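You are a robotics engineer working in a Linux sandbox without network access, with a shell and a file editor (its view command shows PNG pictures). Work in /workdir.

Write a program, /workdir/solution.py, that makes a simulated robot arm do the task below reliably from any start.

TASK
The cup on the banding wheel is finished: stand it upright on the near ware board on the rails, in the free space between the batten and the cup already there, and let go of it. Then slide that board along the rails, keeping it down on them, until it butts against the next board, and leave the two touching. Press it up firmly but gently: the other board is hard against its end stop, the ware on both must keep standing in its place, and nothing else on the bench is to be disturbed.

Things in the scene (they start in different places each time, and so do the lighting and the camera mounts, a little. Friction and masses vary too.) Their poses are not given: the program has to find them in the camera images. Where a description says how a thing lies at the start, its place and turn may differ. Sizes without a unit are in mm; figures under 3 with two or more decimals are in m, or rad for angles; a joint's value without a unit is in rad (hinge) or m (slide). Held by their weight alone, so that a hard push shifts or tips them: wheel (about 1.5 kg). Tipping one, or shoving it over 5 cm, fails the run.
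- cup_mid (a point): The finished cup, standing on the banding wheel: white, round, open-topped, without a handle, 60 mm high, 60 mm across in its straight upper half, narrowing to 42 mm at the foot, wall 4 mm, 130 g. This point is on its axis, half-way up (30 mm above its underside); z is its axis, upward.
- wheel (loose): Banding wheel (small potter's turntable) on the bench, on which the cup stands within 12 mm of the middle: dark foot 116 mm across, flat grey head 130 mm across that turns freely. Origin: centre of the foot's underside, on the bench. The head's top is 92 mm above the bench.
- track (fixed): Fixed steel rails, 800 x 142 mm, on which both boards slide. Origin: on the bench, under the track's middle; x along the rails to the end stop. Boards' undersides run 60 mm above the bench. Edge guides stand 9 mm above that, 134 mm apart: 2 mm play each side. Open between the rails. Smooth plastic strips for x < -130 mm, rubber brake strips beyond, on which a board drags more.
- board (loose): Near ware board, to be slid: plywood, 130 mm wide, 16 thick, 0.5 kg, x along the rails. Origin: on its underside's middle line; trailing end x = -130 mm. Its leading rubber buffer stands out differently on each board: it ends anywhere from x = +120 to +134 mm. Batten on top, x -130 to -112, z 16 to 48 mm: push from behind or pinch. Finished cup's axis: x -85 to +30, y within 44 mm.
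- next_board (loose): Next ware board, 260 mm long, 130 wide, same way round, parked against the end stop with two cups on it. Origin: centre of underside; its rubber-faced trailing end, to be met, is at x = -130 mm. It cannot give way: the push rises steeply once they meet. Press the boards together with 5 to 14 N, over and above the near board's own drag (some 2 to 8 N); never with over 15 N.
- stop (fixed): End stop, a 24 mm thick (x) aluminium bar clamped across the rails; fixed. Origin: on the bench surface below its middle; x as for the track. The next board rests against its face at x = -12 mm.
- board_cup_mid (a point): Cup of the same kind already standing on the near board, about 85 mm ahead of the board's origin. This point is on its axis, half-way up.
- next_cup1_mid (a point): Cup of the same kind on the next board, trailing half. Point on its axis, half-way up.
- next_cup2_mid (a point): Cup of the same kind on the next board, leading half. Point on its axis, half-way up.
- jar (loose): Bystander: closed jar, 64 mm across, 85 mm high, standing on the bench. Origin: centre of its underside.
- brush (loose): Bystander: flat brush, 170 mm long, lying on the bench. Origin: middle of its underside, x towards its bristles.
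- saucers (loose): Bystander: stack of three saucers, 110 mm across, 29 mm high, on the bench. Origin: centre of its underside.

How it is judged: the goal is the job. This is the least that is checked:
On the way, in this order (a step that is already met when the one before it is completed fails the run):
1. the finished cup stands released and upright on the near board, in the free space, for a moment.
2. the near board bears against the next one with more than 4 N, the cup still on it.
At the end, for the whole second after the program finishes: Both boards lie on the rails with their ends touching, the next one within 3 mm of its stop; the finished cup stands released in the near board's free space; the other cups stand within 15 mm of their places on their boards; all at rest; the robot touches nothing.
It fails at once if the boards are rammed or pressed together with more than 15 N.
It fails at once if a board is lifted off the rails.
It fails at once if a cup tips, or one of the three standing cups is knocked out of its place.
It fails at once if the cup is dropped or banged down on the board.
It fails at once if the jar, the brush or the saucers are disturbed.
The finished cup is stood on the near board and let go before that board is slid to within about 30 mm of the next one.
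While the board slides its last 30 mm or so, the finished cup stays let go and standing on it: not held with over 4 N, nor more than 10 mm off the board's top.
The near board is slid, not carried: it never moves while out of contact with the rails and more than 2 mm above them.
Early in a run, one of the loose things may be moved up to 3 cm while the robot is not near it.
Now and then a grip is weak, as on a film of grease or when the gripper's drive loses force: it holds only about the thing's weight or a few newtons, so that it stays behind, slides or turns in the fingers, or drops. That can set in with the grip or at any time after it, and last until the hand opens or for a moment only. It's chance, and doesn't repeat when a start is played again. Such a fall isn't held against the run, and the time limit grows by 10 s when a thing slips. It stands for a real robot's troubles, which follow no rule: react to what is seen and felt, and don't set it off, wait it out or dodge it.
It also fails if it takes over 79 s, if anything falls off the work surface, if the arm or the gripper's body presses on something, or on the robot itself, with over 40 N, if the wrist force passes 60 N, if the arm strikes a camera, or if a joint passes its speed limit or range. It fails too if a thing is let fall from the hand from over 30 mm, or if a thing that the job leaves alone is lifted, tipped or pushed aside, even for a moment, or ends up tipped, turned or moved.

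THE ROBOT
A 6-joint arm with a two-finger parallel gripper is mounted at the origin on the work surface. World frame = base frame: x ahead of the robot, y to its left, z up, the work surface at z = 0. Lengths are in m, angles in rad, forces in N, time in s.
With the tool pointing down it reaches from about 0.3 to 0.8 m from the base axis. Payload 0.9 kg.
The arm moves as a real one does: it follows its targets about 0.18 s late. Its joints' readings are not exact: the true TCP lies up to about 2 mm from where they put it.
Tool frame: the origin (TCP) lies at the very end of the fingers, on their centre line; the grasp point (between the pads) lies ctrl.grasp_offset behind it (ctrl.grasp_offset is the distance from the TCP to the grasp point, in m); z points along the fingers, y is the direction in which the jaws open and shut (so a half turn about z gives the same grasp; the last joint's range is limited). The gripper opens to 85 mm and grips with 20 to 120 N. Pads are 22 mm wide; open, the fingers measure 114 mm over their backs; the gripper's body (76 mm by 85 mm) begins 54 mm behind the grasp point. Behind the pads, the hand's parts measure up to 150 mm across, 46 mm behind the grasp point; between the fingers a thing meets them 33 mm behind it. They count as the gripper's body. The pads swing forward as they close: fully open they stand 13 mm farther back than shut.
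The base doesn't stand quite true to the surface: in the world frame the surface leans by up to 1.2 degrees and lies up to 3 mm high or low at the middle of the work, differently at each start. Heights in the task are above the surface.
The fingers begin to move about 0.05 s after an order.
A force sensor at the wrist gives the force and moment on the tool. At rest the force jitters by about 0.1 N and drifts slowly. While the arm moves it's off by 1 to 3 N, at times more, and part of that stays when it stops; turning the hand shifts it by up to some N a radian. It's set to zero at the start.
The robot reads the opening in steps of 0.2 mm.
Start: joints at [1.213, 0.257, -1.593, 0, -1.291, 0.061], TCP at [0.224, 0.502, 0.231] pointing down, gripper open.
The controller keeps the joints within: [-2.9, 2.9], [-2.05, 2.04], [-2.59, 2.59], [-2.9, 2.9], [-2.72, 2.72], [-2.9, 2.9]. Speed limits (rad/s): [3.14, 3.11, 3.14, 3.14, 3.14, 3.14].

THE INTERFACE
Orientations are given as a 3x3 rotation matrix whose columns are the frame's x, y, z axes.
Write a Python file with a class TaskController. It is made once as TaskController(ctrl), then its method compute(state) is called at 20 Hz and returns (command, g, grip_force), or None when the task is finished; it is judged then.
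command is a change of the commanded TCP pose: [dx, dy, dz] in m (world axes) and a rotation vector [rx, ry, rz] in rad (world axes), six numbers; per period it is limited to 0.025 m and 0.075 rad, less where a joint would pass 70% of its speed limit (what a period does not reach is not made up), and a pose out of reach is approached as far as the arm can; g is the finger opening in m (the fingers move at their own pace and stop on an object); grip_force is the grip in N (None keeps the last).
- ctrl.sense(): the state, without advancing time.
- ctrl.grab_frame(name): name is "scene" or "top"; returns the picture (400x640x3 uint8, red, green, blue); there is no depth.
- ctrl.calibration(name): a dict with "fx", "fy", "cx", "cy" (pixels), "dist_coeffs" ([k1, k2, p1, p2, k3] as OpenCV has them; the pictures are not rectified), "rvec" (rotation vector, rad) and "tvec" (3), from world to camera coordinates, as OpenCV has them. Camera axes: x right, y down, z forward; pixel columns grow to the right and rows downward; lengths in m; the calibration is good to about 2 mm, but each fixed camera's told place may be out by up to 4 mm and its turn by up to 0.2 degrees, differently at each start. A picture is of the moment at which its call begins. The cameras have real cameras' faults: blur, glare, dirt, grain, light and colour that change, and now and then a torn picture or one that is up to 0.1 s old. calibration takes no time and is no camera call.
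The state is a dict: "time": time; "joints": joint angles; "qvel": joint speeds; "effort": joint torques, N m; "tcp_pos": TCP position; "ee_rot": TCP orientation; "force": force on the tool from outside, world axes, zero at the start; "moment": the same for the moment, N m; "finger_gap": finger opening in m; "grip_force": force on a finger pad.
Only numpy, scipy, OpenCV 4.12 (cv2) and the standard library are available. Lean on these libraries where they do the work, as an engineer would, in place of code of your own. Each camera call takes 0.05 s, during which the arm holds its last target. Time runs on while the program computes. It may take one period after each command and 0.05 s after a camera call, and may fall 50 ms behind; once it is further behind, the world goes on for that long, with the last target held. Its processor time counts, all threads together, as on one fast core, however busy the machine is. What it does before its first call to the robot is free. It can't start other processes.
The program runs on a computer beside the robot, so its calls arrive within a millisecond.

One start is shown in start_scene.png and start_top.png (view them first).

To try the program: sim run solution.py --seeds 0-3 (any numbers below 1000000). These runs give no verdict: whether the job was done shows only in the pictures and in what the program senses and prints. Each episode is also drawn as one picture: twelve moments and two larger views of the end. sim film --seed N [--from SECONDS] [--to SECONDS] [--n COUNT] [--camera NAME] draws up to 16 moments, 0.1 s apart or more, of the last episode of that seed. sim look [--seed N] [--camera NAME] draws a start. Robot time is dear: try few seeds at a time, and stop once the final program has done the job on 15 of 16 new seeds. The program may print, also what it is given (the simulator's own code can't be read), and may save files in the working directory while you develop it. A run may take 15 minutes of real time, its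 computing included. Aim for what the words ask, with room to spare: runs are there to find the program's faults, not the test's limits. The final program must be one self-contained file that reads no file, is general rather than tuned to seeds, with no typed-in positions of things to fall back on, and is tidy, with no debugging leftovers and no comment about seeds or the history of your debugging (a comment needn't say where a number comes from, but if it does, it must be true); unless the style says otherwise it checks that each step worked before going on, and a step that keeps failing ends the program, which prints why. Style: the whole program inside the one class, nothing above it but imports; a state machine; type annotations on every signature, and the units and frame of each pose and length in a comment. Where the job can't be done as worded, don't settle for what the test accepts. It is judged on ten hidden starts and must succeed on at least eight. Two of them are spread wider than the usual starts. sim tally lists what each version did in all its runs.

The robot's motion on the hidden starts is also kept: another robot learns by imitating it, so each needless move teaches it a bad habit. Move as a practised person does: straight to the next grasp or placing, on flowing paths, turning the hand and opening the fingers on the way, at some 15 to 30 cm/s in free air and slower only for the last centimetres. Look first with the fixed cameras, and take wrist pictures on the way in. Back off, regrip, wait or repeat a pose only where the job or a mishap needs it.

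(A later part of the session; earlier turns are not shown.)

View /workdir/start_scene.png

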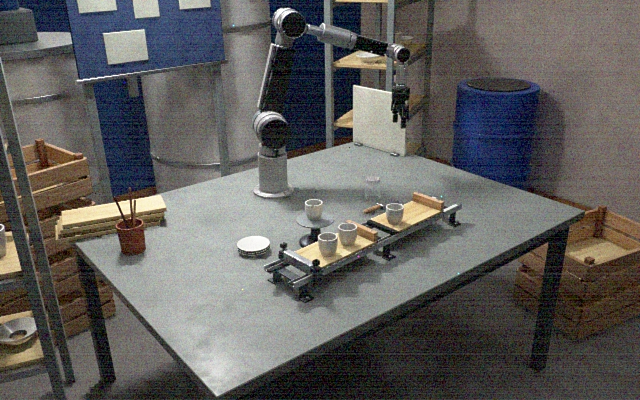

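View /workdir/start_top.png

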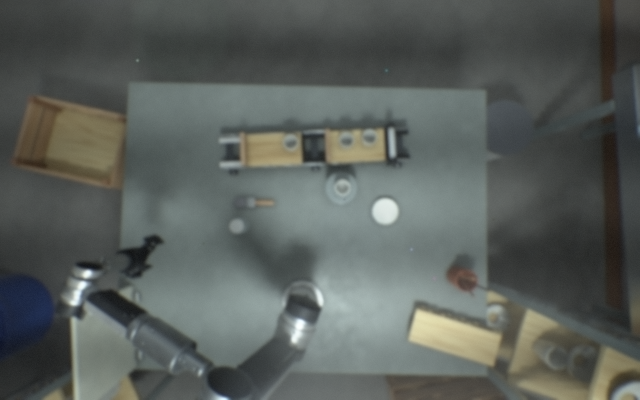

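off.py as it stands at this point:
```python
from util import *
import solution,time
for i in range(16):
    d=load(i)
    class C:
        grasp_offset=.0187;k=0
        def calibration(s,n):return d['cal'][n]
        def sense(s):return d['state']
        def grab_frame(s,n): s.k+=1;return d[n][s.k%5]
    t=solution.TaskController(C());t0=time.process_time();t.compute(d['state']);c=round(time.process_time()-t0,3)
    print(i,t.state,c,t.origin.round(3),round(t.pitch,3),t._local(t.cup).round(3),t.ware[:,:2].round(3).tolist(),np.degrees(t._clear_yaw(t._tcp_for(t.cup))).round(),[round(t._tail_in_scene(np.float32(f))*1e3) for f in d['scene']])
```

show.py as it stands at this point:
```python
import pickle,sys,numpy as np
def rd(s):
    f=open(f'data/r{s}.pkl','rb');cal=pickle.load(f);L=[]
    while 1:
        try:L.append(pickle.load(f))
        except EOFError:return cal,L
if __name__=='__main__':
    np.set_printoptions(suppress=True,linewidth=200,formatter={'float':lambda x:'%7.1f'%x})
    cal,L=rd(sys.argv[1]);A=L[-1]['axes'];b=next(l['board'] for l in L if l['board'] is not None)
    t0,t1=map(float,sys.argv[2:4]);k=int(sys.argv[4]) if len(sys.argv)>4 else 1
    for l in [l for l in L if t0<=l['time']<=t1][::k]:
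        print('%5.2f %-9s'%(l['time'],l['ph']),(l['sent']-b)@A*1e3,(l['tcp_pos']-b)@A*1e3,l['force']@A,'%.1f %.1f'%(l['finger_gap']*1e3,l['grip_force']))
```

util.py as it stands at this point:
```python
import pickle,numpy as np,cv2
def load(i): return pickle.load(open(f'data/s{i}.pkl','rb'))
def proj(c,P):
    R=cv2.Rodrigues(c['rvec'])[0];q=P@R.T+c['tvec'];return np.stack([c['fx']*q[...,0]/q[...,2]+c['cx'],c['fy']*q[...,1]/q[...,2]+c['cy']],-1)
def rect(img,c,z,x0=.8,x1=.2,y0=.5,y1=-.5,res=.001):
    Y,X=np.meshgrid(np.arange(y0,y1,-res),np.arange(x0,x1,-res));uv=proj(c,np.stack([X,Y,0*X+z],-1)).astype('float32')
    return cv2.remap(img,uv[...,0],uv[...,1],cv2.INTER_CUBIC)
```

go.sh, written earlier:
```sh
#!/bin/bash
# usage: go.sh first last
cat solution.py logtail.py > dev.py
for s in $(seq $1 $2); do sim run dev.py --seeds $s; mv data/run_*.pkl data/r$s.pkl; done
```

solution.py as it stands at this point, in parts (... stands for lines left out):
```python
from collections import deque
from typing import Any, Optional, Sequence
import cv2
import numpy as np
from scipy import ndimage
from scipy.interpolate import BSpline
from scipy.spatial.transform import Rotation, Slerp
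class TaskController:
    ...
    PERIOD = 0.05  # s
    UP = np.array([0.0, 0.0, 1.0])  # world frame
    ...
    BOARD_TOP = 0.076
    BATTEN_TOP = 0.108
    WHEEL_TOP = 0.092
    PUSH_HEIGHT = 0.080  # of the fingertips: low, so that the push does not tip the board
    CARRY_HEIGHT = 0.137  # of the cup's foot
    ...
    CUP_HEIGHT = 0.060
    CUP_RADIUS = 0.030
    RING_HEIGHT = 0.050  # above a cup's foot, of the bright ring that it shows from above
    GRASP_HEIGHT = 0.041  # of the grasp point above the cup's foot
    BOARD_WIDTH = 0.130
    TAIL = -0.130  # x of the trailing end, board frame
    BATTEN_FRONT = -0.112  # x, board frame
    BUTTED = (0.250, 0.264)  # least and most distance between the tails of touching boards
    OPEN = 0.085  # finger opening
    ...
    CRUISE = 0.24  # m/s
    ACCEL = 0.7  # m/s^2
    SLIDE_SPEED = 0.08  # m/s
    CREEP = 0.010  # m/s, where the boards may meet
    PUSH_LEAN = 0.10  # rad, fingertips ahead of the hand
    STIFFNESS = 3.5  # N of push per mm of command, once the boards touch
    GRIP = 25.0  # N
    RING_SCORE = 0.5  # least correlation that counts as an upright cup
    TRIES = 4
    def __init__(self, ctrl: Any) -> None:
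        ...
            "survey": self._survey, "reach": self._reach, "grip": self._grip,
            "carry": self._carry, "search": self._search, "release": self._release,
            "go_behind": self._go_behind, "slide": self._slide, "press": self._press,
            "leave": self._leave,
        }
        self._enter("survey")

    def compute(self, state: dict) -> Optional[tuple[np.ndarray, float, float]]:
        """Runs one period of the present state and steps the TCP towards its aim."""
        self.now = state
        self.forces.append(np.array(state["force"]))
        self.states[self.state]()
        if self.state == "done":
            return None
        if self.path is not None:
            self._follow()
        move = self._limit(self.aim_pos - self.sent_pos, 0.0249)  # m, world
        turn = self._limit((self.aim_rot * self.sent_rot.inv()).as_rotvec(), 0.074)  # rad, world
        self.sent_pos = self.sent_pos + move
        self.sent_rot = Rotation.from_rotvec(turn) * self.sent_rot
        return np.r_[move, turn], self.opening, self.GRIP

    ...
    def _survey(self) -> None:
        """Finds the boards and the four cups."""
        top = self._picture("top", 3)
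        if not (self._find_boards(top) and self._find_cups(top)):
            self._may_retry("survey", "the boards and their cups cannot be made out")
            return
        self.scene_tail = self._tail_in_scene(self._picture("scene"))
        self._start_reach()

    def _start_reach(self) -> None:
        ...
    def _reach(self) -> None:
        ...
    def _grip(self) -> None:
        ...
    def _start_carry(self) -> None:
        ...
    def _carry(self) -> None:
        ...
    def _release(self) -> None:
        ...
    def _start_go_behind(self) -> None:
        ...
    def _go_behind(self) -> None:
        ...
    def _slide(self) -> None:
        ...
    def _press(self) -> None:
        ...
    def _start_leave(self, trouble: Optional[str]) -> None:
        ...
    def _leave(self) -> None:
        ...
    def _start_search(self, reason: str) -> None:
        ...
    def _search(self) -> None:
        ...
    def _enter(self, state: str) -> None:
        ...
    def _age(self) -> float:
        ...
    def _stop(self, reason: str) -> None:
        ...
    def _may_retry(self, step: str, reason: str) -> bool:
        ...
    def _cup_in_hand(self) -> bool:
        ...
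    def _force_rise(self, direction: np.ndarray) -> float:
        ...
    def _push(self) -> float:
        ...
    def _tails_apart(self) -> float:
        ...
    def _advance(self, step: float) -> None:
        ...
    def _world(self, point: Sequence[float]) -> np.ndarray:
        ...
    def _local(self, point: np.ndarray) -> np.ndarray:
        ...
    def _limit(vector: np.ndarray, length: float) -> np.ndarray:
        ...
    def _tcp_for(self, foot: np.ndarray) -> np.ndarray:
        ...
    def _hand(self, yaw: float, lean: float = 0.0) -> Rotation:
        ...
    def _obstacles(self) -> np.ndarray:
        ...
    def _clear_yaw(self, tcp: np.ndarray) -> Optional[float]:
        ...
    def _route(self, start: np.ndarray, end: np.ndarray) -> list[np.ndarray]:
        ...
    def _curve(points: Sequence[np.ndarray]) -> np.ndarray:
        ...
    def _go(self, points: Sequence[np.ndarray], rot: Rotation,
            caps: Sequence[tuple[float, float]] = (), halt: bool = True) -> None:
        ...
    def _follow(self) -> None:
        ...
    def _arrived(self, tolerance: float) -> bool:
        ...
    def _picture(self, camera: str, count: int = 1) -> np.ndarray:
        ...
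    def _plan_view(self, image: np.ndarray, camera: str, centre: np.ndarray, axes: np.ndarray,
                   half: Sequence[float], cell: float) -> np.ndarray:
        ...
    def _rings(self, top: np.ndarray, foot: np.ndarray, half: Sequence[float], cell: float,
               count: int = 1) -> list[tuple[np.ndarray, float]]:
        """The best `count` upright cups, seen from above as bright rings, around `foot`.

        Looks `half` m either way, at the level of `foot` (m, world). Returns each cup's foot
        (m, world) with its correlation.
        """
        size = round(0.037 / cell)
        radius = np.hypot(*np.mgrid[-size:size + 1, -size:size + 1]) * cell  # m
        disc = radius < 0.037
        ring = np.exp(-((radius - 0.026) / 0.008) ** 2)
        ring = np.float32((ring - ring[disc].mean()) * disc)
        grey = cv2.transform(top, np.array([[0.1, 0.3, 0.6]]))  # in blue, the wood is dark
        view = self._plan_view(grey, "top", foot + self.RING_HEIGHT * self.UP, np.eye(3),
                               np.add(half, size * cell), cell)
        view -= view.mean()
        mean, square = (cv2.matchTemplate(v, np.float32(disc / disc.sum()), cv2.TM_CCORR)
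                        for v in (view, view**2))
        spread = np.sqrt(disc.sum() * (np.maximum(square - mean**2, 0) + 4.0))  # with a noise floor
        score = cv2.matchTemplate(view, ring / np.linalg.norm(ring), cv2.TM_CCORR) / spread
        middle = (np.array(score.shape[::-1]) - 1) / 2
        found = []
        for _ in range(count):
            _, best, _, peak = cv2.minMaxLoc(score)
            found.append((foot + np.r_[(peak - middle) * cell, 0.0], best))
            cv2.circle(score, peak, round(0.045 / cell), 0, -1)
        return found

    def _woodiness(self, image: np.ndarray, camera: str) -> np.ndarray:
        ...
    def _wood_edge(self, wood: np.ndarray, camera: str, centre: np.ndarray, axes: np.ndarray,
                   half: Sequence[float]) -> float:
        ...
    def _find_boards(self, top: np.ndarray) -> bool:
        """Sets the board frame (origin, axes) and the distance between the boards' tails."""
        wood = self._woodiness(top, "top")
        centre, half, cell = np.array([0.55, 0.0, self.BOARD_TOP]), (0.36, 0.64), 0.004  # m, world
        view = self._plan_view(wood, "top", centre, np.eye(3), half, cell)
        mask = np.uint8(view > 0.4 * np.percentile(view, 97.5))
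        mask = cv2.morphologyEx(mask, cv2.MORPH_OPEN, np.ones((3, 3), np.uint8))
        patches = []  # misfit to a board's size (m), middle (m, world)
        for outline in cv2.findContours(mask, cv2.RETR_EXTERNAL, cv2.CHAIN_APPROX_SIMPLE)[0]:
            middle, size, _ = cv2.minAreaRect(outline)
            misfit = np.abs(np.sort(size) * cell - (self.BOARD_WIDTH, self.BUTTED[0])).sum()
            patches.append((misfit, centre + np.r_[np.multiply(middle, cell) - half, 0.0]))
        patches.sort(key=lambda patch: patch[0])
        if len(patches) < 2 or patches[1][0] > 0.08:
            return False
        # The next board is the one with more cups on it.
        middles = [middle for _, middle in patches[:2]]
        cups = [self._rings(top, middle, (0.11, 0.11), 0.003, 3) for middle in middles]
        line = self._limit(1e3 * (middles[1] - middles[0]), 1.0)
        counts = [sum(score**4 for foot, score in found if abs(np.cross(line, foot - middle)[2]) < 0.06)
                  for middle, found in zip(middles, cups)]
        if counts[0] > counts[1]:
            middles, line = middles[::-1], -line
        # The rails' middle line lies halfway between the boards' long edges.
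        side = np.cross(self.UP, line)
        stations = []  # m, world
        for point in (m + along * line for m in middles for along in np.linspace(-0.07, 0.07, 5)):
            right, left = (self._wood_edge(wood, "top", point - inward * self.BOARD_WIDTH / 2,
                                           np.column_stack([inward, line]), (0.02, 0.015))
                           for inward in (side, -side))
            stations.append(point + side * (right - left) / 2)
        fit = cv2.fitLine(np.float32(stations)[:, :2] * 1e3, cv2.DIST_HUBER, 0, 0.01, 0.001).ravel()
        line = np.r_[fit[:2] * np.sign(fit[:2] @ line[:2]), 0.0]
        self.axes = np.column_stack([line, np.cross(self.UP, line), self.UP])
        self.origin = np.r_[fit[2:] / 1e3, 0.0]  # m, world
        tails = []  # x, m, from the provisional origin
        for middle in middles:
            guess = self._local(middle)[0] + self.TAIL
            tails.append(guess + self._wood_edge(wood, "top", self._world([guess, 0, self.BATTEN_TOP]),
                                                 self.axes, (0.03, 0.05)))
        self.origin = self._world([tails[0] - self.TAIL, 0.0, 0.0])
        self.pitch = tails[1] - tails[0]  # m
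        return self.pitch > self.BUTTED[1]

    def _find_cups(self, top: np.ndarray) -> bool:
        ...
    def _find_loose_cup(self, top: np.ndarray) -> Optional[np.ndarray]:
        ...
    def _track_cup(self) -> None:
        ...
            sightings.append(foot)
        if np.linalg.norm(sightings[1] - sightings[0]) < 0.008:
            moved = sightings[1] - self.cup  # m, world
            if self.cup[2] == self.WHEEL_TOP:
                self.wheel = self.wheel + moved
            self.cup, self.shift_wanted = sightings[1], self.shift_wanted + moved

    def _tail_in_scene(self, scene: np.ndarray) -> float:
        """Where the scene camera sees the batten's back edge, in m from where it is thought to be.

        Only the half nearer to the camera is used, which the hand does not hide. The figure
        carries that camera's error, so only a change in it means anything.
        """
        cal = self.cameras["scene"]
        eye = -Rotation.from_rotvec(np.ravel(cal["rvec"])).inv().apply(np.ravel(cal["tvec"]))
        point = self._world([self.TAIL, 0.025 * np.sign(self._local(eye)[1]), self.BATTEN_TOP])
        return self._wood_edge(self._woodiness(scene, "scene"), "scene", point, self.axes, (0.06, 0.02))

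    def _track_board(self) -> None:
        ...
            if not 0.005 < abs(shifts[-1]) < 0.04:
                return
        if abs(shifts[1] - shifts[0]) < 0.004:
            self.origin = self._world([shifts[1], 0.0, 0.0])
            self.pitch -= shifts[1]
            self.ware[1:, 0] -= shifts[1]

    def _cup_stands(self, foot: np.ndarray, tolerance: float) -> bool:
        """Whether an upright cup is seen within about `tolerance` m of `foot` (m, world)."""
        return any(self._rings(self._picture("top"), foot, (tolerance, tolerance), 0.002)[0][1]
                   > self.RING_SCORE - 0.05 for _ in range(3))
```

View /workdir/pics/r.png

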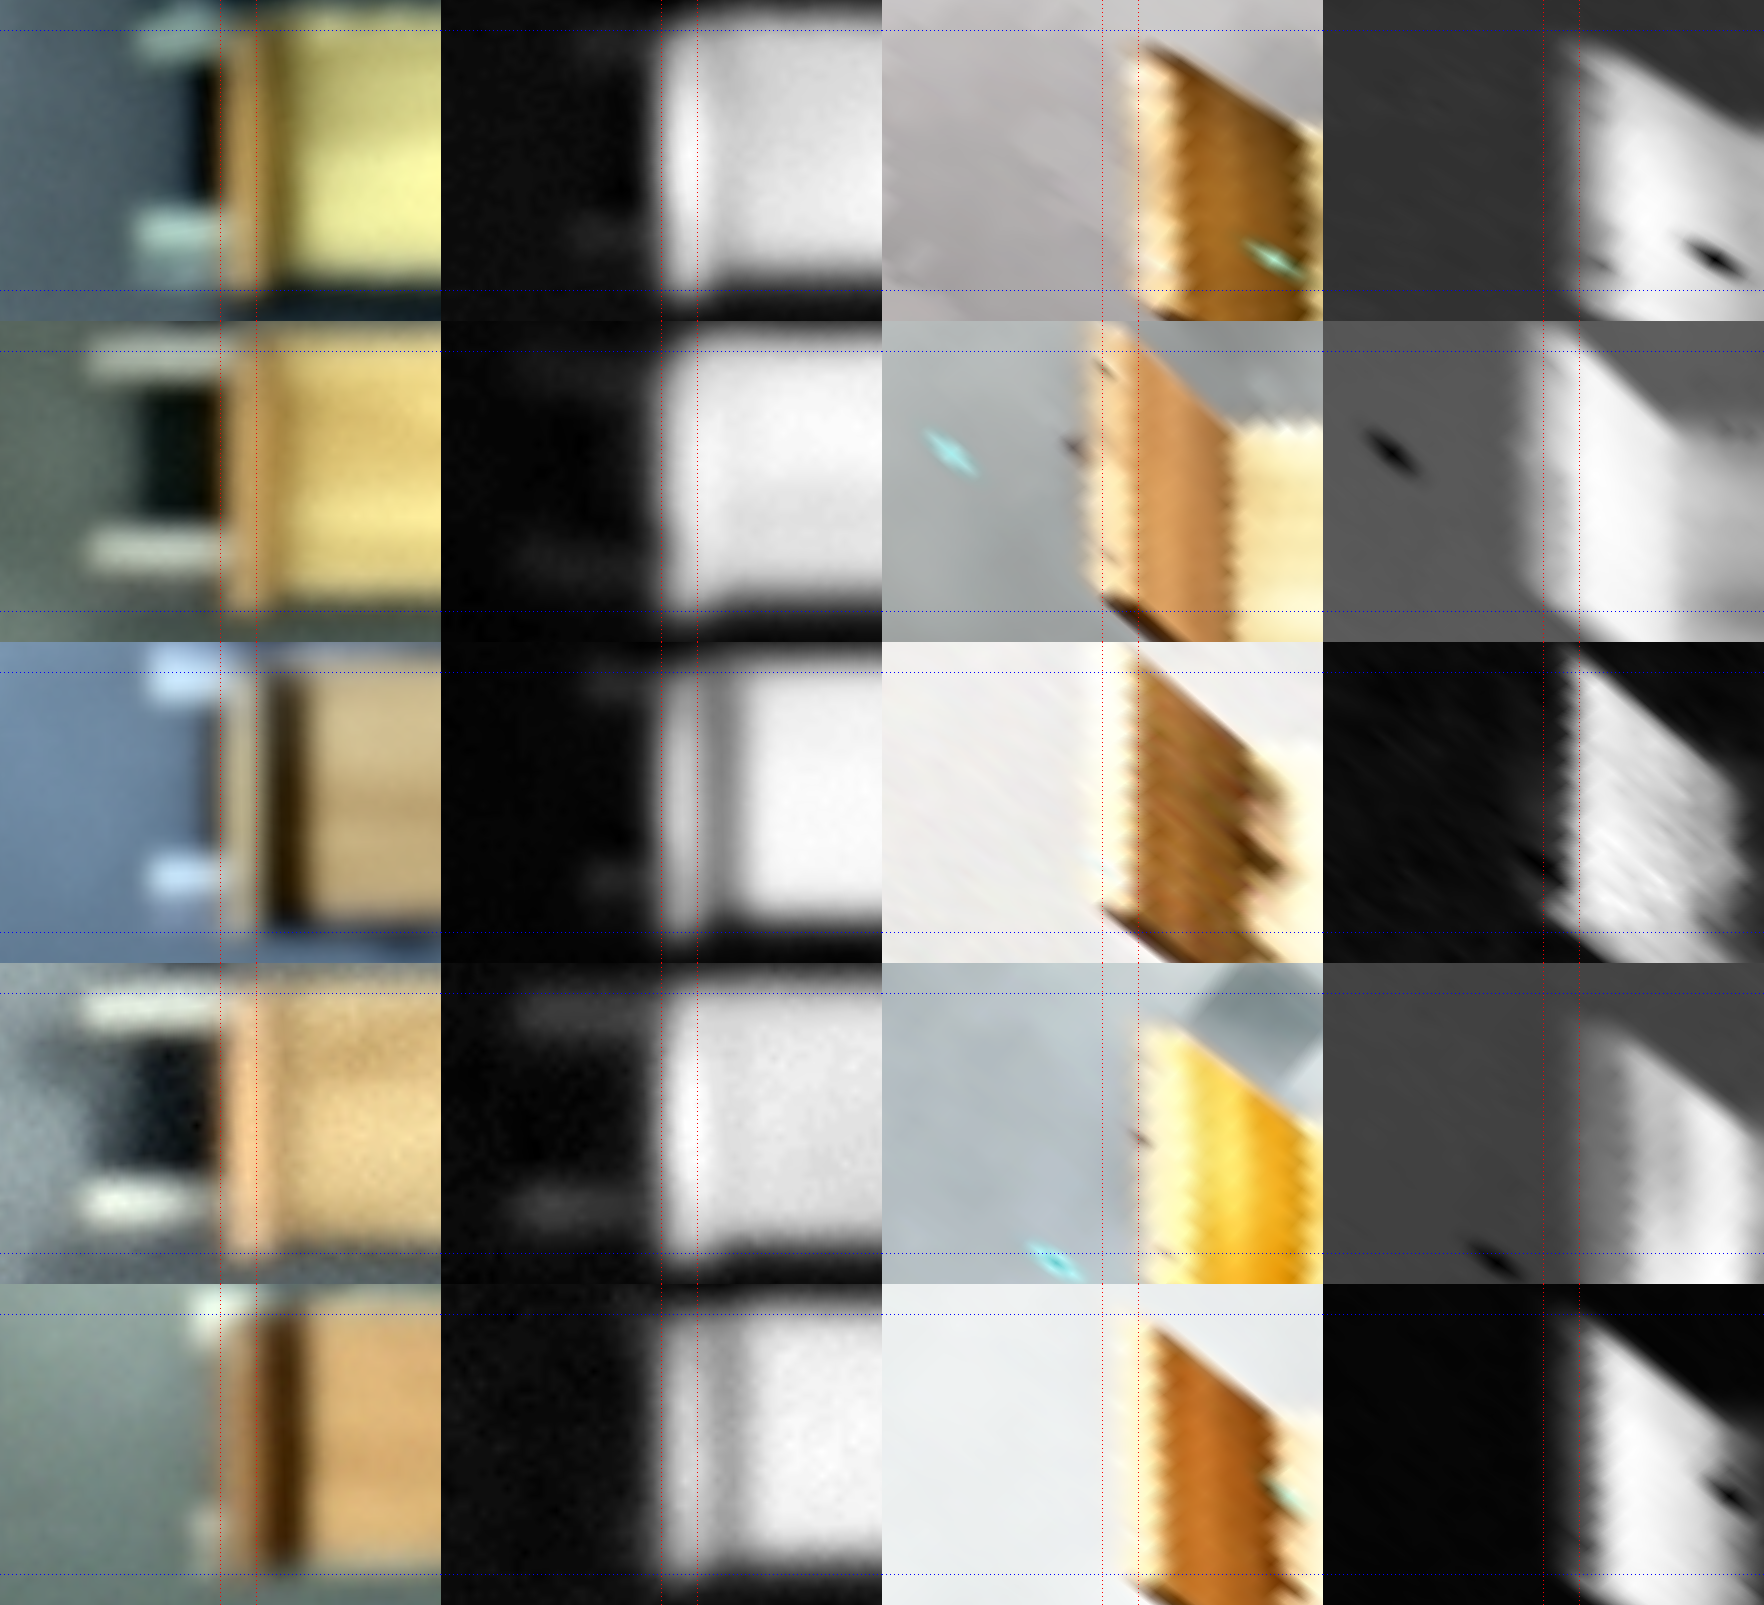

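```bash
cd /workdir; python - <<'E'
s=open('solution.py').read()
a=s.index('    def _tail_in_scene');b=s.index('    def _cup_stands')
s=s[:a]+'''    def _batten_strip(self, margin: float) -> np.ndarray:
        """The scene camera's view of the batten, with `margin` m more at both ends, in 1 mm cells.

        Only the half nearer to the camera is taken, which the hand does not hide.
        """
        cal = self.cameras["scene"]
        eye = -Rotation.from_rotvec(np.ravel(cal["rvec"])).inv().apply(np.ravel(cal["tvec"]))
        side = 0.03 * np.sign(self._local(eye)[1])  # y, m, board frame
        centre = self._world([self.TAIL + 0.005, side, self.BATTEN_TOP])
        wood = self._woodiness(self._picture("scene"), "scene")
        return self._plan_view(wood, "scene", centre, self.axes, (0.045 + margin, 0.02), 0.001)

    def _track_board(self) -> None:
        """Moves the board frame along the rails, if two pictures agree that the board has moved."""
        shifts = []  # m
        for _ in range(2):
            match = cv2.matchTemplate(self._batten_strip(0.04), self.batten, cv2.TM_CCOEFF_NORMED)
            shifts.append(np.argmax(match) * 0.001 - 0.04)
            if match.max() < 0.8 or abs(shifts[-1]) < 0.005:
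                return
        if abs(shifts[1] - shifts[0]) < 0.004:
            self.origin = self._world([shifts[1], 0.0, 0.0])
            self.pitch -= shifts[1]
            self.ware[1:, 0] -= shifts[1]

'''+s[b:]
s=s.replace('''self.scene_tail = self._tail_in_scene(self._picture("scene"))''','self.batten = self._batten_strip(0.0)')
s=s.replace('''        self.origin = self._world([tails[0] - self.TAIL, 0.0, 0.0])
''','''        bloom = 0.004  # m by which blur spreads the bright batten over the dark behind it
        self.origin = self._world([tails[0] + bloom - self.TAIL, 0.0, 0.0])
''')
open('solution.py','w').write(s)
s=open('logtail.py').read()
a=s.index('    def _tail_in');b=s.index('    def compute')
s=s[:a]+'''    def _batten_strip(s,m):
        r=_Base._batten_strip(s,m)
        if m: x=cv2.matchTemplate(r,s.batten,cv2.TM_CCOEFF_NORMED); print('[tail %d %.2f]'%(np.argmax(x)-40,x.max()),end=' ')
        return r
'''+s[b:]
open('logtail.py','w').write(s)
E
sed -i 's/,\[round(t._tail_in.*$/)/' off.py; python off.py | head -3; ./go.sh 3 6
```

```text
0 reach 0.127 [0.699 0.158 0.   ] 0.349 [ 0.047 -0.149  0.092] [[0.087, -0.02], [0.413, -0.026], [0.295, -0.004]] 0.0
1 reach 0.099 [0.635 0.245 0.   ] 0.371 [ 0.306 -0.17   0.092] [[0.06, -0.023], [0.335, -0.013], [0.418, 0.017]] 0.0
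2 reach 0.083 [0.551 0.193 0.   ] 0.368 [ 0.31  -0.157  0.092] [[0.066, 0.016], [0.413, 0.002], [0.323, 0.007]] 0.0
seed 3: ran (16.05 s)
  peaks (forces smoothed over 0.04 s; joint_speed as a share of its limit): {'wrist_N': 18.67, 'joint_speed': 0.29}
  printed:
    0.00>reach [ring [0. 0.] 0.82] [ring [0. 0.] 0.83] 3.90>grip [tail 0 1.00] 4.20>carry 7.50>release (dz 5.7) [tail -5 0.97] 7.70>go_behind 9.30>slide [ring [0. 0.] 0.55] 13.00>press 13.65>leave (touch -143 apart 254 drag 5.6) [ring [2. 2.] 0.55] [ring [-2.  0.] 0.62] Done: the cup stands on the near board and the boards are butted.
    14.65>done 
seed 3 drawn, picture: /workdir/pics/film_19_3.png
1 run
seed 4: ran (16.2 s)
  peaks (forces smoothed over 0.04 s; joint_speed as a share of its limit): {'wrist_N': 14.7, 'joint_speed': 0.25}
  printed:
    0.00>reach [ring [0. 0.] 0.82] [ring [0. 0.] 0.8] 3.45>grip [tail -1 1.00] 3.80>carry 6.50>release (dz -0.6) [tail -1 1.00] 6.70>go_behind 8.35>slide [ring [-6.  0.] 0.66] 10.20>press 13.80>leave (touch -143 apart 252 drag 3.9) [ring [-4.  2.] 0.74] [ring [2. 6.] 0.68] Done: the cup stands on the near board and the boards are butted.
    14.80>done 
seed 4 drawn, picture: /workdir/pics/film_20_4.png
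1 run
seed 5: ran (15.5 s)
  peaks (forces smoothed over 0.04 s; joint_speed as a share of its limit): {'wrist_N': 15.85, 'joint_speed': 0.29}
  printed:
    0.00>reach [ring [ 0. -2.] 0.82] [ring [-1.  0.] 0.69] 3.70>grip [tail -1 0.99] 4.05>carry 7.30>release (dz 6.3) [tail -3 0.99] 7.50>go_behind 9.10>slide [ring [-2. -2.] 0.5] 12.35>press 13.10>leave (touch -143 apart 258 drag 4.4) [ring [-4.  0.] 0.77] [ring [0. 0.] 0.53] Done: the cup stands on the near board and the boards are butted.
    14.10>done 
seed 5 drawn, picture: /workdir/pics/film_21_5.png
1 run
seed 6: ran (16.1 s)
  peaks (forces smoothed over 0.04 s; joint_speed as a share of its limit): {'wrist_N': 18.59, 'joint_speed': 0.28}
  printed:
    0.00>reach [ring [ 0. -1.] 0.85] [ring [ 0. -1.] 0.83] 3.85>grip [tail 0 0.99] 4.15>carry 7.95>release (dz -0.8) [tail -4 0.96] 8.15>go_behind 9.80>slide [ring [-4. -2.] 0.73] 13.05>press 13.70>leave (touch -141 apart 262 drag 5.9) [ring [-4.  0.] 0.78] [ring [2. 2.] 0.75] Done: the cup stands on the near board and the boards are butted.
    14.70>done 
seed 6 drawn, picture: /workdir/pics/film_22_6.png
1 run
```

```bash
cd /workdir; f(){ python show.py $@ | awk '{gsub(/ +/," ");gsub(/\[ /,"[");print}'; echo; }; f 4 9.2 11; f 4 12.9 14.8;  f 3 7.2 7.7; f 3 9.7 13.7 2
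python - <<'E'
from show import *
import cv2
R=[]
for s in (3,4,5,6):
    cal,L=rd(s);P=[p for l in L for p in l['pics'] if p[1]=='top']
    R.append(np.hstack([cv2.resize(p[2][70:260,170:440,::-1],None,fx=1.7,fy=1.7,interpolation=cv2.INTER_CUBIC) for p in P[3:7]]))
    print(s,'q6',min(l['joints'][5] for l in L),max(l['joints'][5] for l in L),'cpu',sorted([(round(l['cpu'],3),l['ph']) for l in L])[-5:])
cv2.imwrite('pics/r.png',np.vstack(R))
E
```

View /workdir/pics/r.png

```text
 9.20 slide [-107.0 -0.0 79.3] [-124.7 -0.3 79.8] [-4.5 -0.4 -2.3] 0.0 1.8
 9.25 slide [-103.0 -0.0 79.1] [-120.9 -0.2 79.8] [-2.9 0.9 -3.9] 0.0 1.7
 9.30 slide [-99.0 -0.0 79.0] [-116.9 -0.1 79.8] [-3.6 0.8 -3.2] 0.0 1.6
 9.35 slide [-95.0 -0.0 78.9] [-112.8 0.0 79.8] [-3.7 0.2 -2.0] 0.0 1.7
 9.40 slide [-91.0 -0.0 78.8] [-108.8 0.1 79.8] [-4.1 -0.1 -2.8] 0.0 1.7
 9.45 slide [-87.0 -0.0 78.7] [-104.8 0.2 79.9] [-3.6 0.7 -2.1] 0.0 1.7
 9.50 slide [-83.0 -0.0 78.5] [-100.8 0.3 79.8] [-3.2 0.3 -2.1] 0.0 1.7
 9.55 slide [-79.0 -0.0 78.5] [-96.8 0.4 79.8] [-3.9 1.0 -0.3] 0.0 1.8
 9.60 slide [-75.0 -0.0 78.4] [-92.9 0.5 79.8] [-4.0 0.2 -0.4] -0.0 1.9
 9.65 slide [-71.0 -0.0 78.3] [-88.9 0.5 79.8] [-3.5 0.6 0.5] -0.0 2.0
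 9.70 slide [-67.0 -0.0 78.3] [-85.0 0.6 79.8] [-4.0 -0.1 1.2] -0.0 2.1
 9.75 slide [-63.0 0.0 78.4] [-81.1 0.6 79.8] [-4.5 0.5 2.2] -0.0 2.2
 9.80 slide [-59.0 0.0 78.5] [-77.2 0.7 79.8] [-3.5 0.9 2.8] -0.0 2.3
 9.85 slide [-55.2 -0.0 78.5] [-73.3 0.7 79.8] [-4.0 -0.0 2.9] -0.0 2.4
 9.90 slide [-52.3 0.0 78.6] [-69.3 0.7 79.8] [-4.7 -1.5 3.4] -0.0 2.5
 9.95 slide [-50.2 0.0 78.7] [-65.3 0.7 79.8] [-4.2 0.0 3.4] -0.0 2.6
10.00 slide [-48.6 0.0 78.7] [-61.4 0.7 79.9] [-4.3 0.0 3.6] -0.0 2.5
10.05 slide [-47.4 0.0 78.7] [-57.8 0.6 79.9] [-4.9 -1.4 2.6] -0.0 2.5
10.10 slide [-46.4 0.0 78.7] [-54.7 0.6 79.9] [-5.4 -0.2 2.8] -0.0 2.5
10.15 slide [-45.8 0.0 78.8] [-52.2 0.6 79.9] [-5.1 -0.3 3.8] -0.0 2.6
10.20 slide [-45.8 0.0 78.8] [-50.3 0.6 79.9] [-6.4 0.5 4.5] -0.0 2.7
10.25 press [-45.7 0.0 78.8] [-48.9 0.6 79.9] [-6.2 0.6 3.9] -0.0 2.7
10.30 press [-45.3 0.0 78.8] [-47.8 0.5 79.9] [-5.6 0.1 3.8] -0.0 2.7
10.35 press [-44.9 0.0 78.8] [-47.1 0.5 79.9] [-5.7 0.3 3.6] -0.0 2.8
10.40 press [-44.6 0.0 78.8] [-46.7 0.5 79.9] [-6.1 0.0 4.2] -0.0 2.8
10.45 press [-44.2 0.0 78.8] [-46.4 0.5 79.9] [-5.7 -0.1 4.1] -0.0 2.8
10.50 press [-43.9 0.0 78.8] [-46.1 0.5 79.9] [-5.5 -0.2 4.1] -0.0 2.8
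10.55 press [-43.6 -0.0 78.8] [-45.8 0.5 79.9] [-5.8 0.1 4.4] -0.0 2.8
10.60 press [-43.2 -0.0 78.8] [-45.4 0.5 79.9] [-5.7 0.3 4.0] -0.0 2.8
10.65 press [-42.8 -0.0 78.8] [-45.1 0.5 79.9] [-5.7 -0.0 4.0] -0.0 2.8
10.70 press [-42.5 -0.0 78.9] [-44.7 0.5 79.9] [-5.9 0.4 4.1] -0.0 2.8
10.75 press [-42.2 -0.0 78.9] [-44.4 0.5 79.9] [-5.8 0.2 3.7] -0.0 2.8
10.80 press [-41.8 -0.0 78.9] [-44.1 0.5 79.9] [-5.5 0.4 4.0] -0.0 2.8
10.85 press [-41.5 -0.0 78.9] [-43.7 0.4 79.9] [-6.2 0.1 3.9] -0.0 2.8
10.90 press [-41.2 -0.0 78.9] [-43.4 0.4 79.9] [-6.1 -0.2 4.1] -0.0 2.8
10.95 press [-40.9 -0.0 78.9] [-43.0 0.4 79.9] [-6.2 0.5 4.2] -0.0 2.8
11.00 press [-40.5 -0.0 78.9] [-42.7 0.4 79.9] [-6.2 0.6 3.9] -0.0 2.8

12.90 press [-27.9 0.0 79.3] [-30.0 0.2 80.0] [-5.8 0.4 3.3] -0.0 2.8
12.95 press [-27.5 0.0 79.3] [-29.7 0.2 80.0] [-5.7 0.1 3.2] -0.0 2.8
13.00 press [-27.2 0.0 79.3] [-29.4 0.2 80.0] [-5.9 0.4 3.5] -0.0 2.8
13.05 press [-26.8 0.0 79.3] [-29.0 0.2 80.0] [-5.9 0.0 3.5] -0.0 2.8
13.10 press [-26.8 0.0 79.3] [-28.8 0.2 80.0] [-8.6 -0.4 3.1] -0.0 4.1
13.15 press [-26.7 0.0 79.3] [-28.7 0.3 80.0] [-8.8 -0.2 2.8] -0.0 4.2
13.20 press [-26.5 0.0 79.3] [-28.6 0.3 80.0] [-9.1 0.3 2.8] -0.0 4.3
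13.25 press [-26.3 0.0 79.3] [-28.5 0.4 80.0] [-9.3 0.4 2.7] -0.0 4.4
13.30 press [-26.1 -0.0 79.3] [-28.4 0.4 80.0] [-9.3 0.5 2.8] -0.0 4.4
13.35 press [-26.0 -0.0 79.3] [-28.3 0.5 80.0] [-9.4 0.4 2.7] -0.0 4.5
13.40 press [-25.9 -0.0 79.3] [-28.2 0.5 80.1] [-9.5 0.7 2.5] -0.0 4.6
13.45 press [-25.9 -0.0 79.3] [-28.1 0.5 80.1] [-10.8 0.6 2.5] -0.0 5.2
13.50 press [-25.8 -0.0 79.3] [-28.1 0.5 80.1] [-11.0 0.3 2.1] -0.0 5.3
13.55 press [-25.8 -0.0 79.3] [-28.1 0.5 80.1] [-11.3 0.4 2.1] -0.0 5.5
13.60 press [-25.7 -0.0 79.3] [-28.1 0.5 80.1] [-11.7 0.3 2.3] -0.0 5.6
13.65 press [-25.7 -0.0 79.3] [-28.1 0.5 80.1] [-11.8 0.5 2.1] -0.0 5.7
13.70 press [-25.7 -0.0 79.3] [-28.1 0.5 80.1] [-12.1 0.3 2.0] -0.0 5.7
13.75 press [-25.7 -0.0 79.3] [-28.1 0.5 80.1] [-11.9 0.5 2.0] -0.0 5.8
13.80 press [-26.7 -0.0 79.3] [-28.1 0.5 80.1] [-12.2 0.5 2.2] -0.0 5.8
13.85 leave [-28.2 0.0 79.3] [-28.1 0.5 80.1] [-12.2 0.4 2.0] -0.0 5.8
13.90 leave [-29.7 -0.0 79.3] [-28.1 0.5 80.1] [-12.2 0.5 2.2] -0.0 5.8
13.95 leave [-31.6 -0.0 79.3] [-28.1 0.5 80.1] [-12.3 0.3 2.2] -0.0 5.8
14.00 leave [-34.0 -0.0 79.3] [-28.1 0.5 80.1] [-12.4 0.4 2.3] -0.0 5.8
14.05 leave [-37.0 -0.0 79.3] [-28.1 0.5 80.1] [-11.1 1.1 1.9] -0.0 5.3
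14.10 leave [-40.7 -0.0 79.3] [-28.3 0.5 80.1] [-5.1 2.4 1.1] 0.0 2.2
14.15 leave [-45.2 0.0 79.5] [-28.4 0.4 80.1] [-1.3 1.5 -0.4] 0.0 0.4
14.20 leave [-47.7 -0.0 84.6] [-29.2 -0.1 80.7] [1.1 -0.1 0.3] 0.0 0.0
14.25 leave [-48.9 0.0 91.6] [-31.9 0.1 81.2] [0.8 0.7 -0.5] 0.0 0.0
14.30 leave [-49.7 -0.0 99.1] [-35.6 0.5 81.8] [-0.0 -0.3 -1.3] 0.0 0.0
14.35 leave [-50.1 -0.0 106.6] [-39.4 0.3 83.4] [-0.2 -0.4 -0.9] 0.0 0.0
14.40 leave [-50.4 -0.0 114.1] [-42.5 0.1 86.1] [0.8 1.5 -0.2] 0.0 0.0
14.45 leave [-50.6 -0.0 121.4] [-44.9 -0.4 89.3] [1.4 0.8 0.4] 0.0 0.0
14.50 leave [-50.6 0.0 127.2] [-46.8 -0.8 94.4] [1.1 0.1 1.1] 0.0 0.0
14.55 leave [-50.7 0.0 131.3] [-48.1 -0.7 101.3] [-0.3 0.2 0.4] 0.0 0.0
14.60 leave [-50.7 -0.0 133.7] [-49.0 -0.3 109.1] [0.9 -0.4 0.3] 0.0 0.0
14.65 leave [-50.7 -0.0 134.3] [-49.7 0.2 116.8] [-0.4 0.5 0.7] 0.0 0.0
14.70 leave [-50.7 -0.0 134.3] [-50.2 0.6 123.4] [-0.3 -1.0 -0.4] 0.0 0.0
14.75 leave [-50.7 -0.0 134.3] [-50.5 0.8 128.3] [0.3 0.7 0.3] 0.0 0.0
14.80 leave [-50.7 -0.0 134.3] [-50.6 0.8 131.4] [0.9 0.4 1.2] 0.0 0.0

 7.20 carry [-37.8 0.0 104.3] [-38.2 0.4 110.5] [0.2 -0.0 -1.9] 59.1 27.2
 7.25 carry [-37.8 0.0 103.5] [-38.2 0.3 109.1] [0.2 0.4 -2.0] 59.1 27.2
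 7.30 carry [-37.8 -0.0 102.6] [-38.2 0.3 107.8] [0.3 -0.1 -2.2] 59.1 27.2
 7.35 carry [-37.8 -0.0 101.9] [-38.2 0.2 106.6] [0.1 -0.6 -1.9] 59.1 27.2
 7.40 carry [-37.8 -0.0 101.1] [-38.2 0.2 105.6] [0.1 -0.4 -2.3] 59.1 27.2
 7.45 carry [-37.8 -0.0 100.4] [-38.2 0.2 104.6] [-0.1 -0.4 -1.8] 59.1 27.2
 7.50 carry [-37.8 -0.0 104.0] [-38.2 0.2 104.0] [-0.3 -3.3 8.5] 59.1 28.1
 7.55 release [-37.8 -0.0 104.0] [-38.3 0.2 103.9] [0.5 -3.6 11.4] 59.1 28.5
 7.60 release [-37.8 -0.0 104.0] [-38.5 0.5 103.4] [0.2 0.0 0.2] 64.9 0.0
 7.65 release [-37.8 -0.0 104.0] [-38.4 0.5 103.3] [0.4 -0.2 -0.3] 71.9 0.0
 7.70 release [-37.9 -0.0 105.3] [-38.4 0.5 103.3] [0.3 -0.2 -0.3] 78.7 0.0

 9.70 slide [-134.0 -0.0 80.0] [-142.7 -0.5 78.3] [0.4 -0.6 -0.4] 0.0 0.0
 9.85 slide [-129.5 -0.0 79.9] [-137.7 -0.3 79.3] [-2.5 -0.1 -3.6] 0.0 1.5
 9.95 slide [-123.0 0.0 79.7] [-134.7 -0.2 79.9] [-3.6 -0.1 -3.6] 0.0 1.8
10.05 slide [-115.0 -0.0 79.5] [-130.7 -0.2 79.9] [-4.5 0.0 -4.8] 0.0 1.8
10.15 slide [-107.0 -0.0 79.3] [-124.5 -0.2 79.9] [-3.7 -0.3 -4.5] 0.0 1.8
10.25 slide [-99.0 -0.0 79.0] [-116.8 -0.0 79.9] [-2.7 0.1 -4.4] 0.0 1.7
10.35 slide [-91.0 -0.0 78.8] [-108.7 0.1 79.8] [-3.4 -0.7 -4.5] 0.0 1.7
10.45 slide [-83.0 -0.0 78.5] [-100.7 0.2 79.7] [-3.6 -1.3 -3.9] 0.0 1.8
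10.55 slide [-75.0 -0.0 78.3] [-92.8 0.4 79.6] [-4.1 -0.3 -2.4] 0.0 1.8
10.65 slide [-67.0 -0.0 78.1] [-84.9 0.5 79.6] [-3.9 -1.4 -3.0] 0.0 1.9
10.75 slide [-59.0 -0.0 77.9] [-77.1 0.6 79.5] [-5.0 0.4 -1.0] -0.0 2.2
10.85 slide [-52.2 -0.0 77.9] [-69.2 0.7 79.4] [-5.7 0.6 0.9] -0.0 2.5
10.95 slide [-48.4 -0.0 78.0] [-61.5 0.8 79.4] [-5.5 -0.0 1.6] -0.0 2.6
11.05 slide [-46.2 -0.0 78.0] [-54.8 0.7 79.3] [-5.0 -0.4 2.2] -0.0 2.6
11.15 slide [-45.0 -0.0 78.0] [-50.3 0.7 79.3] [-4.9 0.0 2.4] -0.0 2.8
11.25 slide [-44.0 -0.0 78.1] [-47.7 0.7 79.3] [-5.9 -0.7 2.5] -0.0 2.8
11.35 slide [-43.0 0.0 78.1] [-46.1 0.7 79.3] [-5.9 -0.2 2.4] -0.0 2.8
11.45 slide [-42.0 0.0 78.1] [-45.0 0.7 79.3] [-6.1 -0.7 2.3] -0.0 2.9
11.55 slide [-41.0 0.0 78.1] [-43.9 0.6 79.3] [-5.7 -0.4 2.3] -0.0 2.9
11.65 slide [-40.0 0.0 78.1] [-42.9 0.6 79.3] [-5.6 -0.1 2.2] -0.0 2.9
11.75 slide [-39.0 0.0 78.2] [-41.9 0.6 79.3] [-5.6 -0.3 1.8] -0.0 2.9
11.85 slide [-38.0 0.0 78.2] [-40.9 0.6 79.3] [-5.7 -0.2 1.7] -0.0 2.8
11.95 slide [-37.0 0.0 78.2] [-39.9 0.5 79.3] [-6.0 0.3 1.7] -0.0 2.8
12.05 slide [-36.0 0.0 78.2] [-38.9 0.5 79.3] [-5.6 -0.3 1.7] -0.0 2.8
12.15 slide [-35.0 0.0 78.2] [-37.9 0.5 79.3] [-5.6 -0.2 2.1] -0.0 2.8
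12.25 slide [-34.0 0.0 78.2] [-36.9 0.5 79.3] [-5.6 -0.1 2.2] -0.0 2.8
12.35 slide [-33.0 0.0 78.3] [-35.9 0.5 79.3] [-5.8 0.0 1.9] -0.0 2.8
12.45 slide [-32.0 0.0 78.3] [-34.9 0.5 79.3] [-5.4 -0.1 1.8] -0.0 2.8
12.55 slide [-31.0 0.0 78.3] [-33.8 0.5 79.3] [-5.5 -0.4 1.8] -0.0 2.8
12.65 slide [-30.0 0.0 78.3] [-32.8 0.4 79.3] [-5.5 -0.1 1.5] -0.0 2.8
12.75 slide [-29.0 0.0 78.3] [-31.8 0.4 79.3] [-5.1 -0.2 1.5] -0.0 2.8
12.85 slide [-28.0 0.0 78.3] [-30.8 0.4 79.3] [-5.5 -0.4 1.4] -0.0 2.8
12.95 slide [-27.0 0.0 78.3] [-29.8 0.4 79.3] [-6.1 0.2 1.3] -0.0 3.2
13.05 press [-27.3 0.0 78.3] [-29.5 0.7 79.3] [-10.6 -0.7 0.5] -0.0 5.2
13.15 press [-27.1 0.0 78.3] [-29.2 0.7 79.3] [-11.1 -0.4 -0.0] -0.0 5.6
13.25 press [-26.8 0.0 78.3] [-29.1 0.7 79.3] [-11.6 -0.6 0.2] -0.0 5.8
13.35 press [-26.7 0.0 78.3] [-29.1 0.7 79.3] [-11.5 -0.5 0.4] -0.0 5.8
13.45 press [-26.7 0.0 78.3] [-29.1 0.7 79.4] [-13.3 -1.2 -0.1] -0.0 6.6
13.55 press [-26.7 0.0 78.3] [-29.1 0.7 79.4] [-13.6 -1.0 -0.0] -0.0 6.7
13.65 press [-27.7 0.0 78.3] [-29.1 0.7 79.4] [-13.7 -0.8 -0.3] -0.0 6.7

3 q6 -1.8735346505640835 0.060604263730086004 cpu [(0.013, 'reach'), (0.016, 'grip'), (0.017, 'leave'), (0.017, 'release'), (0.126, 'survey')]
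4 q6 -1.4089581138323821 0.06059938951205595 cpu [(0.011, 'release'), (0.012, 'reach'), (0.018, 'leave'), (0.019, 'grip'), (0.117, 'survey')]
5 q6 -1.7149857705466505 0.06060963090959118 cpu [(0.012, 'reach'), (0.014, 'release'), (0.015, 'leave'), (0.017, 'grip'), (0.099, 'survey')]
6 q6 -1.7995113126112776 0.06060848790055714 cpu [(0.011, 'reach'), (0.013, 'release'), (0.016, 'grip'), (0.022, 'leave'), (0.12, 'survey')]
```

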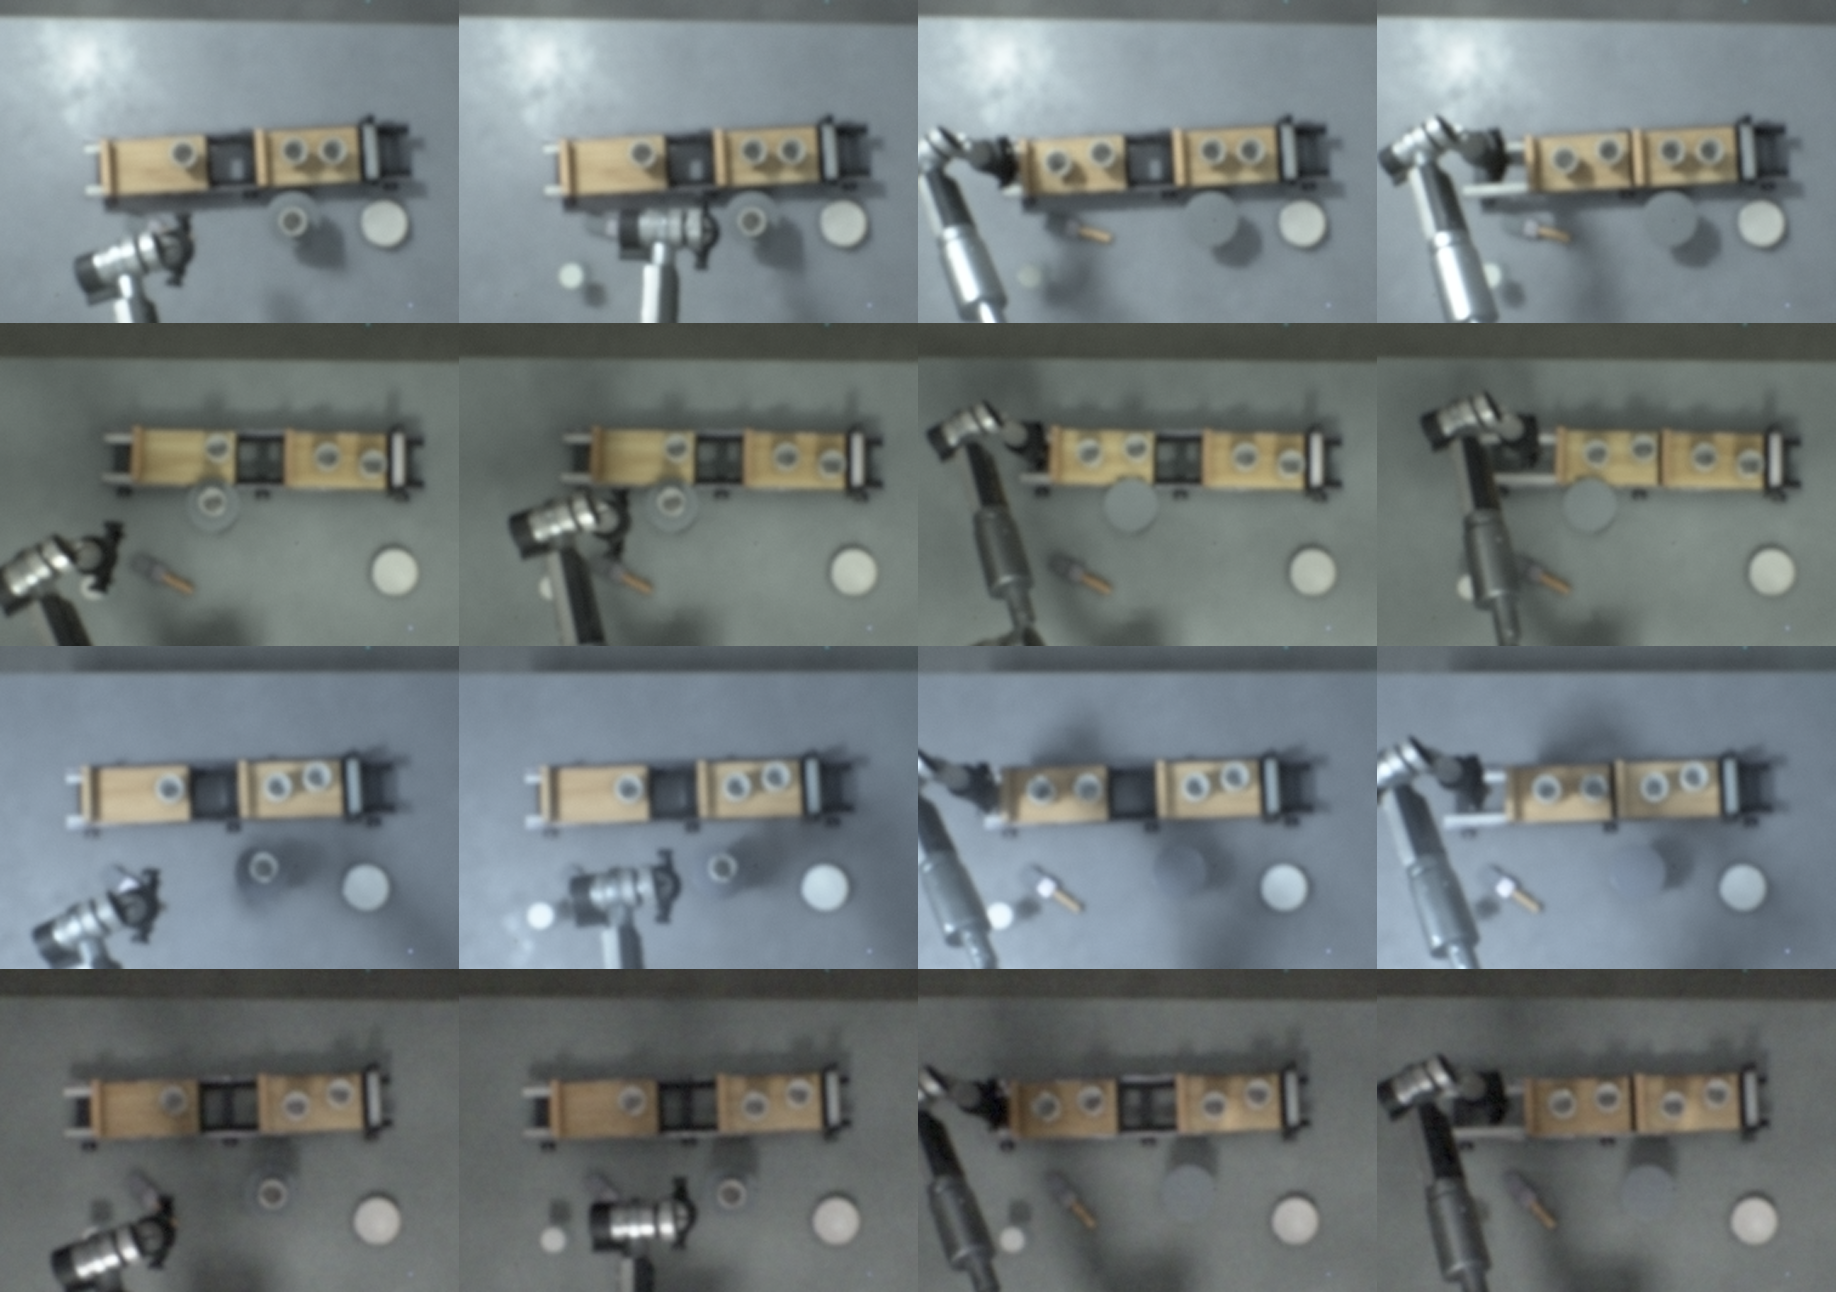

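```bash
cd /workdir; cat > p4.py <<'E'
from util import *
from show import rd
import solution,re,types
src=open('solution.py').read()
def mk(mix,R,r0,w):
    s=src.replace('[[0.1, 0.3, 0.6]]',str([list(mix)])).replace('0.037',str(R)).replace('(radius - 0.026) / 0.008',f'(radius - {r0}) / {w}')
    m={};exec(s,m);return m['TaskController']
base=[]
for i in range(16):
    d=load(i)
    class C:
        grasp_offset=.0187;k=0
        def calibration(s,n):return d['cal'][n]
        def sense(s):return d['state']
        def grab_frame(s,n): s.k+=1;return d[n][s.k%5]
    t=solution.TaskController(C());t.compute(d['state']);base.append((t,np.float32(d['top'][0])))
extra=[]
for s in (3,4,5,6):
    cal,L=rd(s);P=[p for l in L for p in l['pics'] if p[1]=='top'];t=solution.TaskController.__new__(solution.TaskController);t.cameras=cal
    extra+=[(t,np.float32(P[5][2]),L[-3]['v']['spot']),(t,np.float32(P[6][2]),L[-1]['v']['spot'])]
for mix in((.1,.3,.6),(0.,0.,1.),(-.5,0.,1.2),(-.8,0.3,1.2)):
  for R,r0,w in((.037,.026,.008),(.034,.026,.009),(.04,.025,.01)):
    K=mk(mix,R,r0,w);wh=[];bd=[];fa=[];bare=[];fo=[]
    for t,im in base:
        f=K._rings(t,im,np.array([.5,0,.085]),(.3,.5),.003,10);W=t._world(t.ware)
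        wh.append(K._rings(t,im,t.cup,(.01,.01),.002)[0][1]);bd+=[K._rings(t,im,x,(.01,.01),.002)[0][1] for x in W]
        F=[(sc,abs(t._local(p)[1])>.085) for p,sc in f if np.linalg.norm(np.vstack([W,t.cup])[:,:2]-p[:2],axis=1).min()>.02]
        fa.append(max(F)[0]);fo.append(max([a for a,b in F if b],default=0))
        bare.append(K._rings(t,im,t._world([-.035,0,.076]),(.03,.03),.002)[0][1])
    ex=[K._rings(t,im,p,(.015,.015),.002)[0][1] for t,im,p in extra]
    print(mix,R,r0,w,'wheel %.2f board %.2f placed %.2f | false %.2f offtrack %.2f bare %.2f'%(min(wh),min(bd),min(ex),max(fa),max(fo),max(bare)))
E
python p4.py
```

```text
(0.1, 0.3, 0.6) 0.037 0.026 0.008 wheel 0.69 board 0.56 placed 0.50 | false 0.54 offtrack 0.54 bare 0.33
(0.1, 0.3, 0.6) 0.034 0.026 0.009 wheel 0.73 board 0.72 placed 0.62 | false 0.76 offtrack 0.76 bare 0.52
(0.1, 0.3, 0.6) 0.04 0.025 0.01 wheel 0.58 board 0.38 placed 0.36 | false 0.43 offtrack 0.41 bare 0.32
(0.0, 0.0, 1.0) 0.037 0.026 0.008 wheel 0.68 board 0.57 placed 0.51 | false 0.54 offtrack 0.54 bare 0.38
(0.0, 0.0, 1.0) 0.034 0.026 0.009 wheel 0.74 board 0.69 placed 0.60 | false 0.74 offtrack 0.74 bare 0.52
(0.0, 0.0, 1.0) 0.04 0.025 0.01 wheel 0.55 board 0.41 placed 0.43 | false 0.43 offtrack 0.39 bare 0.33
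(-0.5, 0.0, 1.2) 0.037 0.026 0.008 wheel 0.64 board 0.50 placed 0.49 | false 0.52 offtrack 0.49 bare 0.39
(-0.5, 0.0, 1.2) 0.034 0.026 0.009 wheel 0.76 board 0.39 placed 0.40 | false 0.73 offtrack 0.70 bare 0.52
(-0.5, 0.0, 1.2) 0.04 0.025 0.01 wheel 0.47 board 0.46 placed 0.59 | false 0.44 offtrack 0.38 bare 0.33
(-0.8, 0.3, 1.2) 0.037 0.026 0.008 wheel 0.63 board 0.44 placed 0.45 | false 0.52 offtrack 0.49 bare 0.39
(-0.8, 0.3, 1.2) 0.034 0.026 0.009 wheel 0.77 board 0.30 placed 0.30 | false 0.73 offtrack 0.70 bare 0.53
(-0.8, 0.3, 1.2) 0.04 0.025 0.01 wheel 0.47 board 0.47 placed 0.60 | false 0.39 offtrack 0.38 bare 0.34
```

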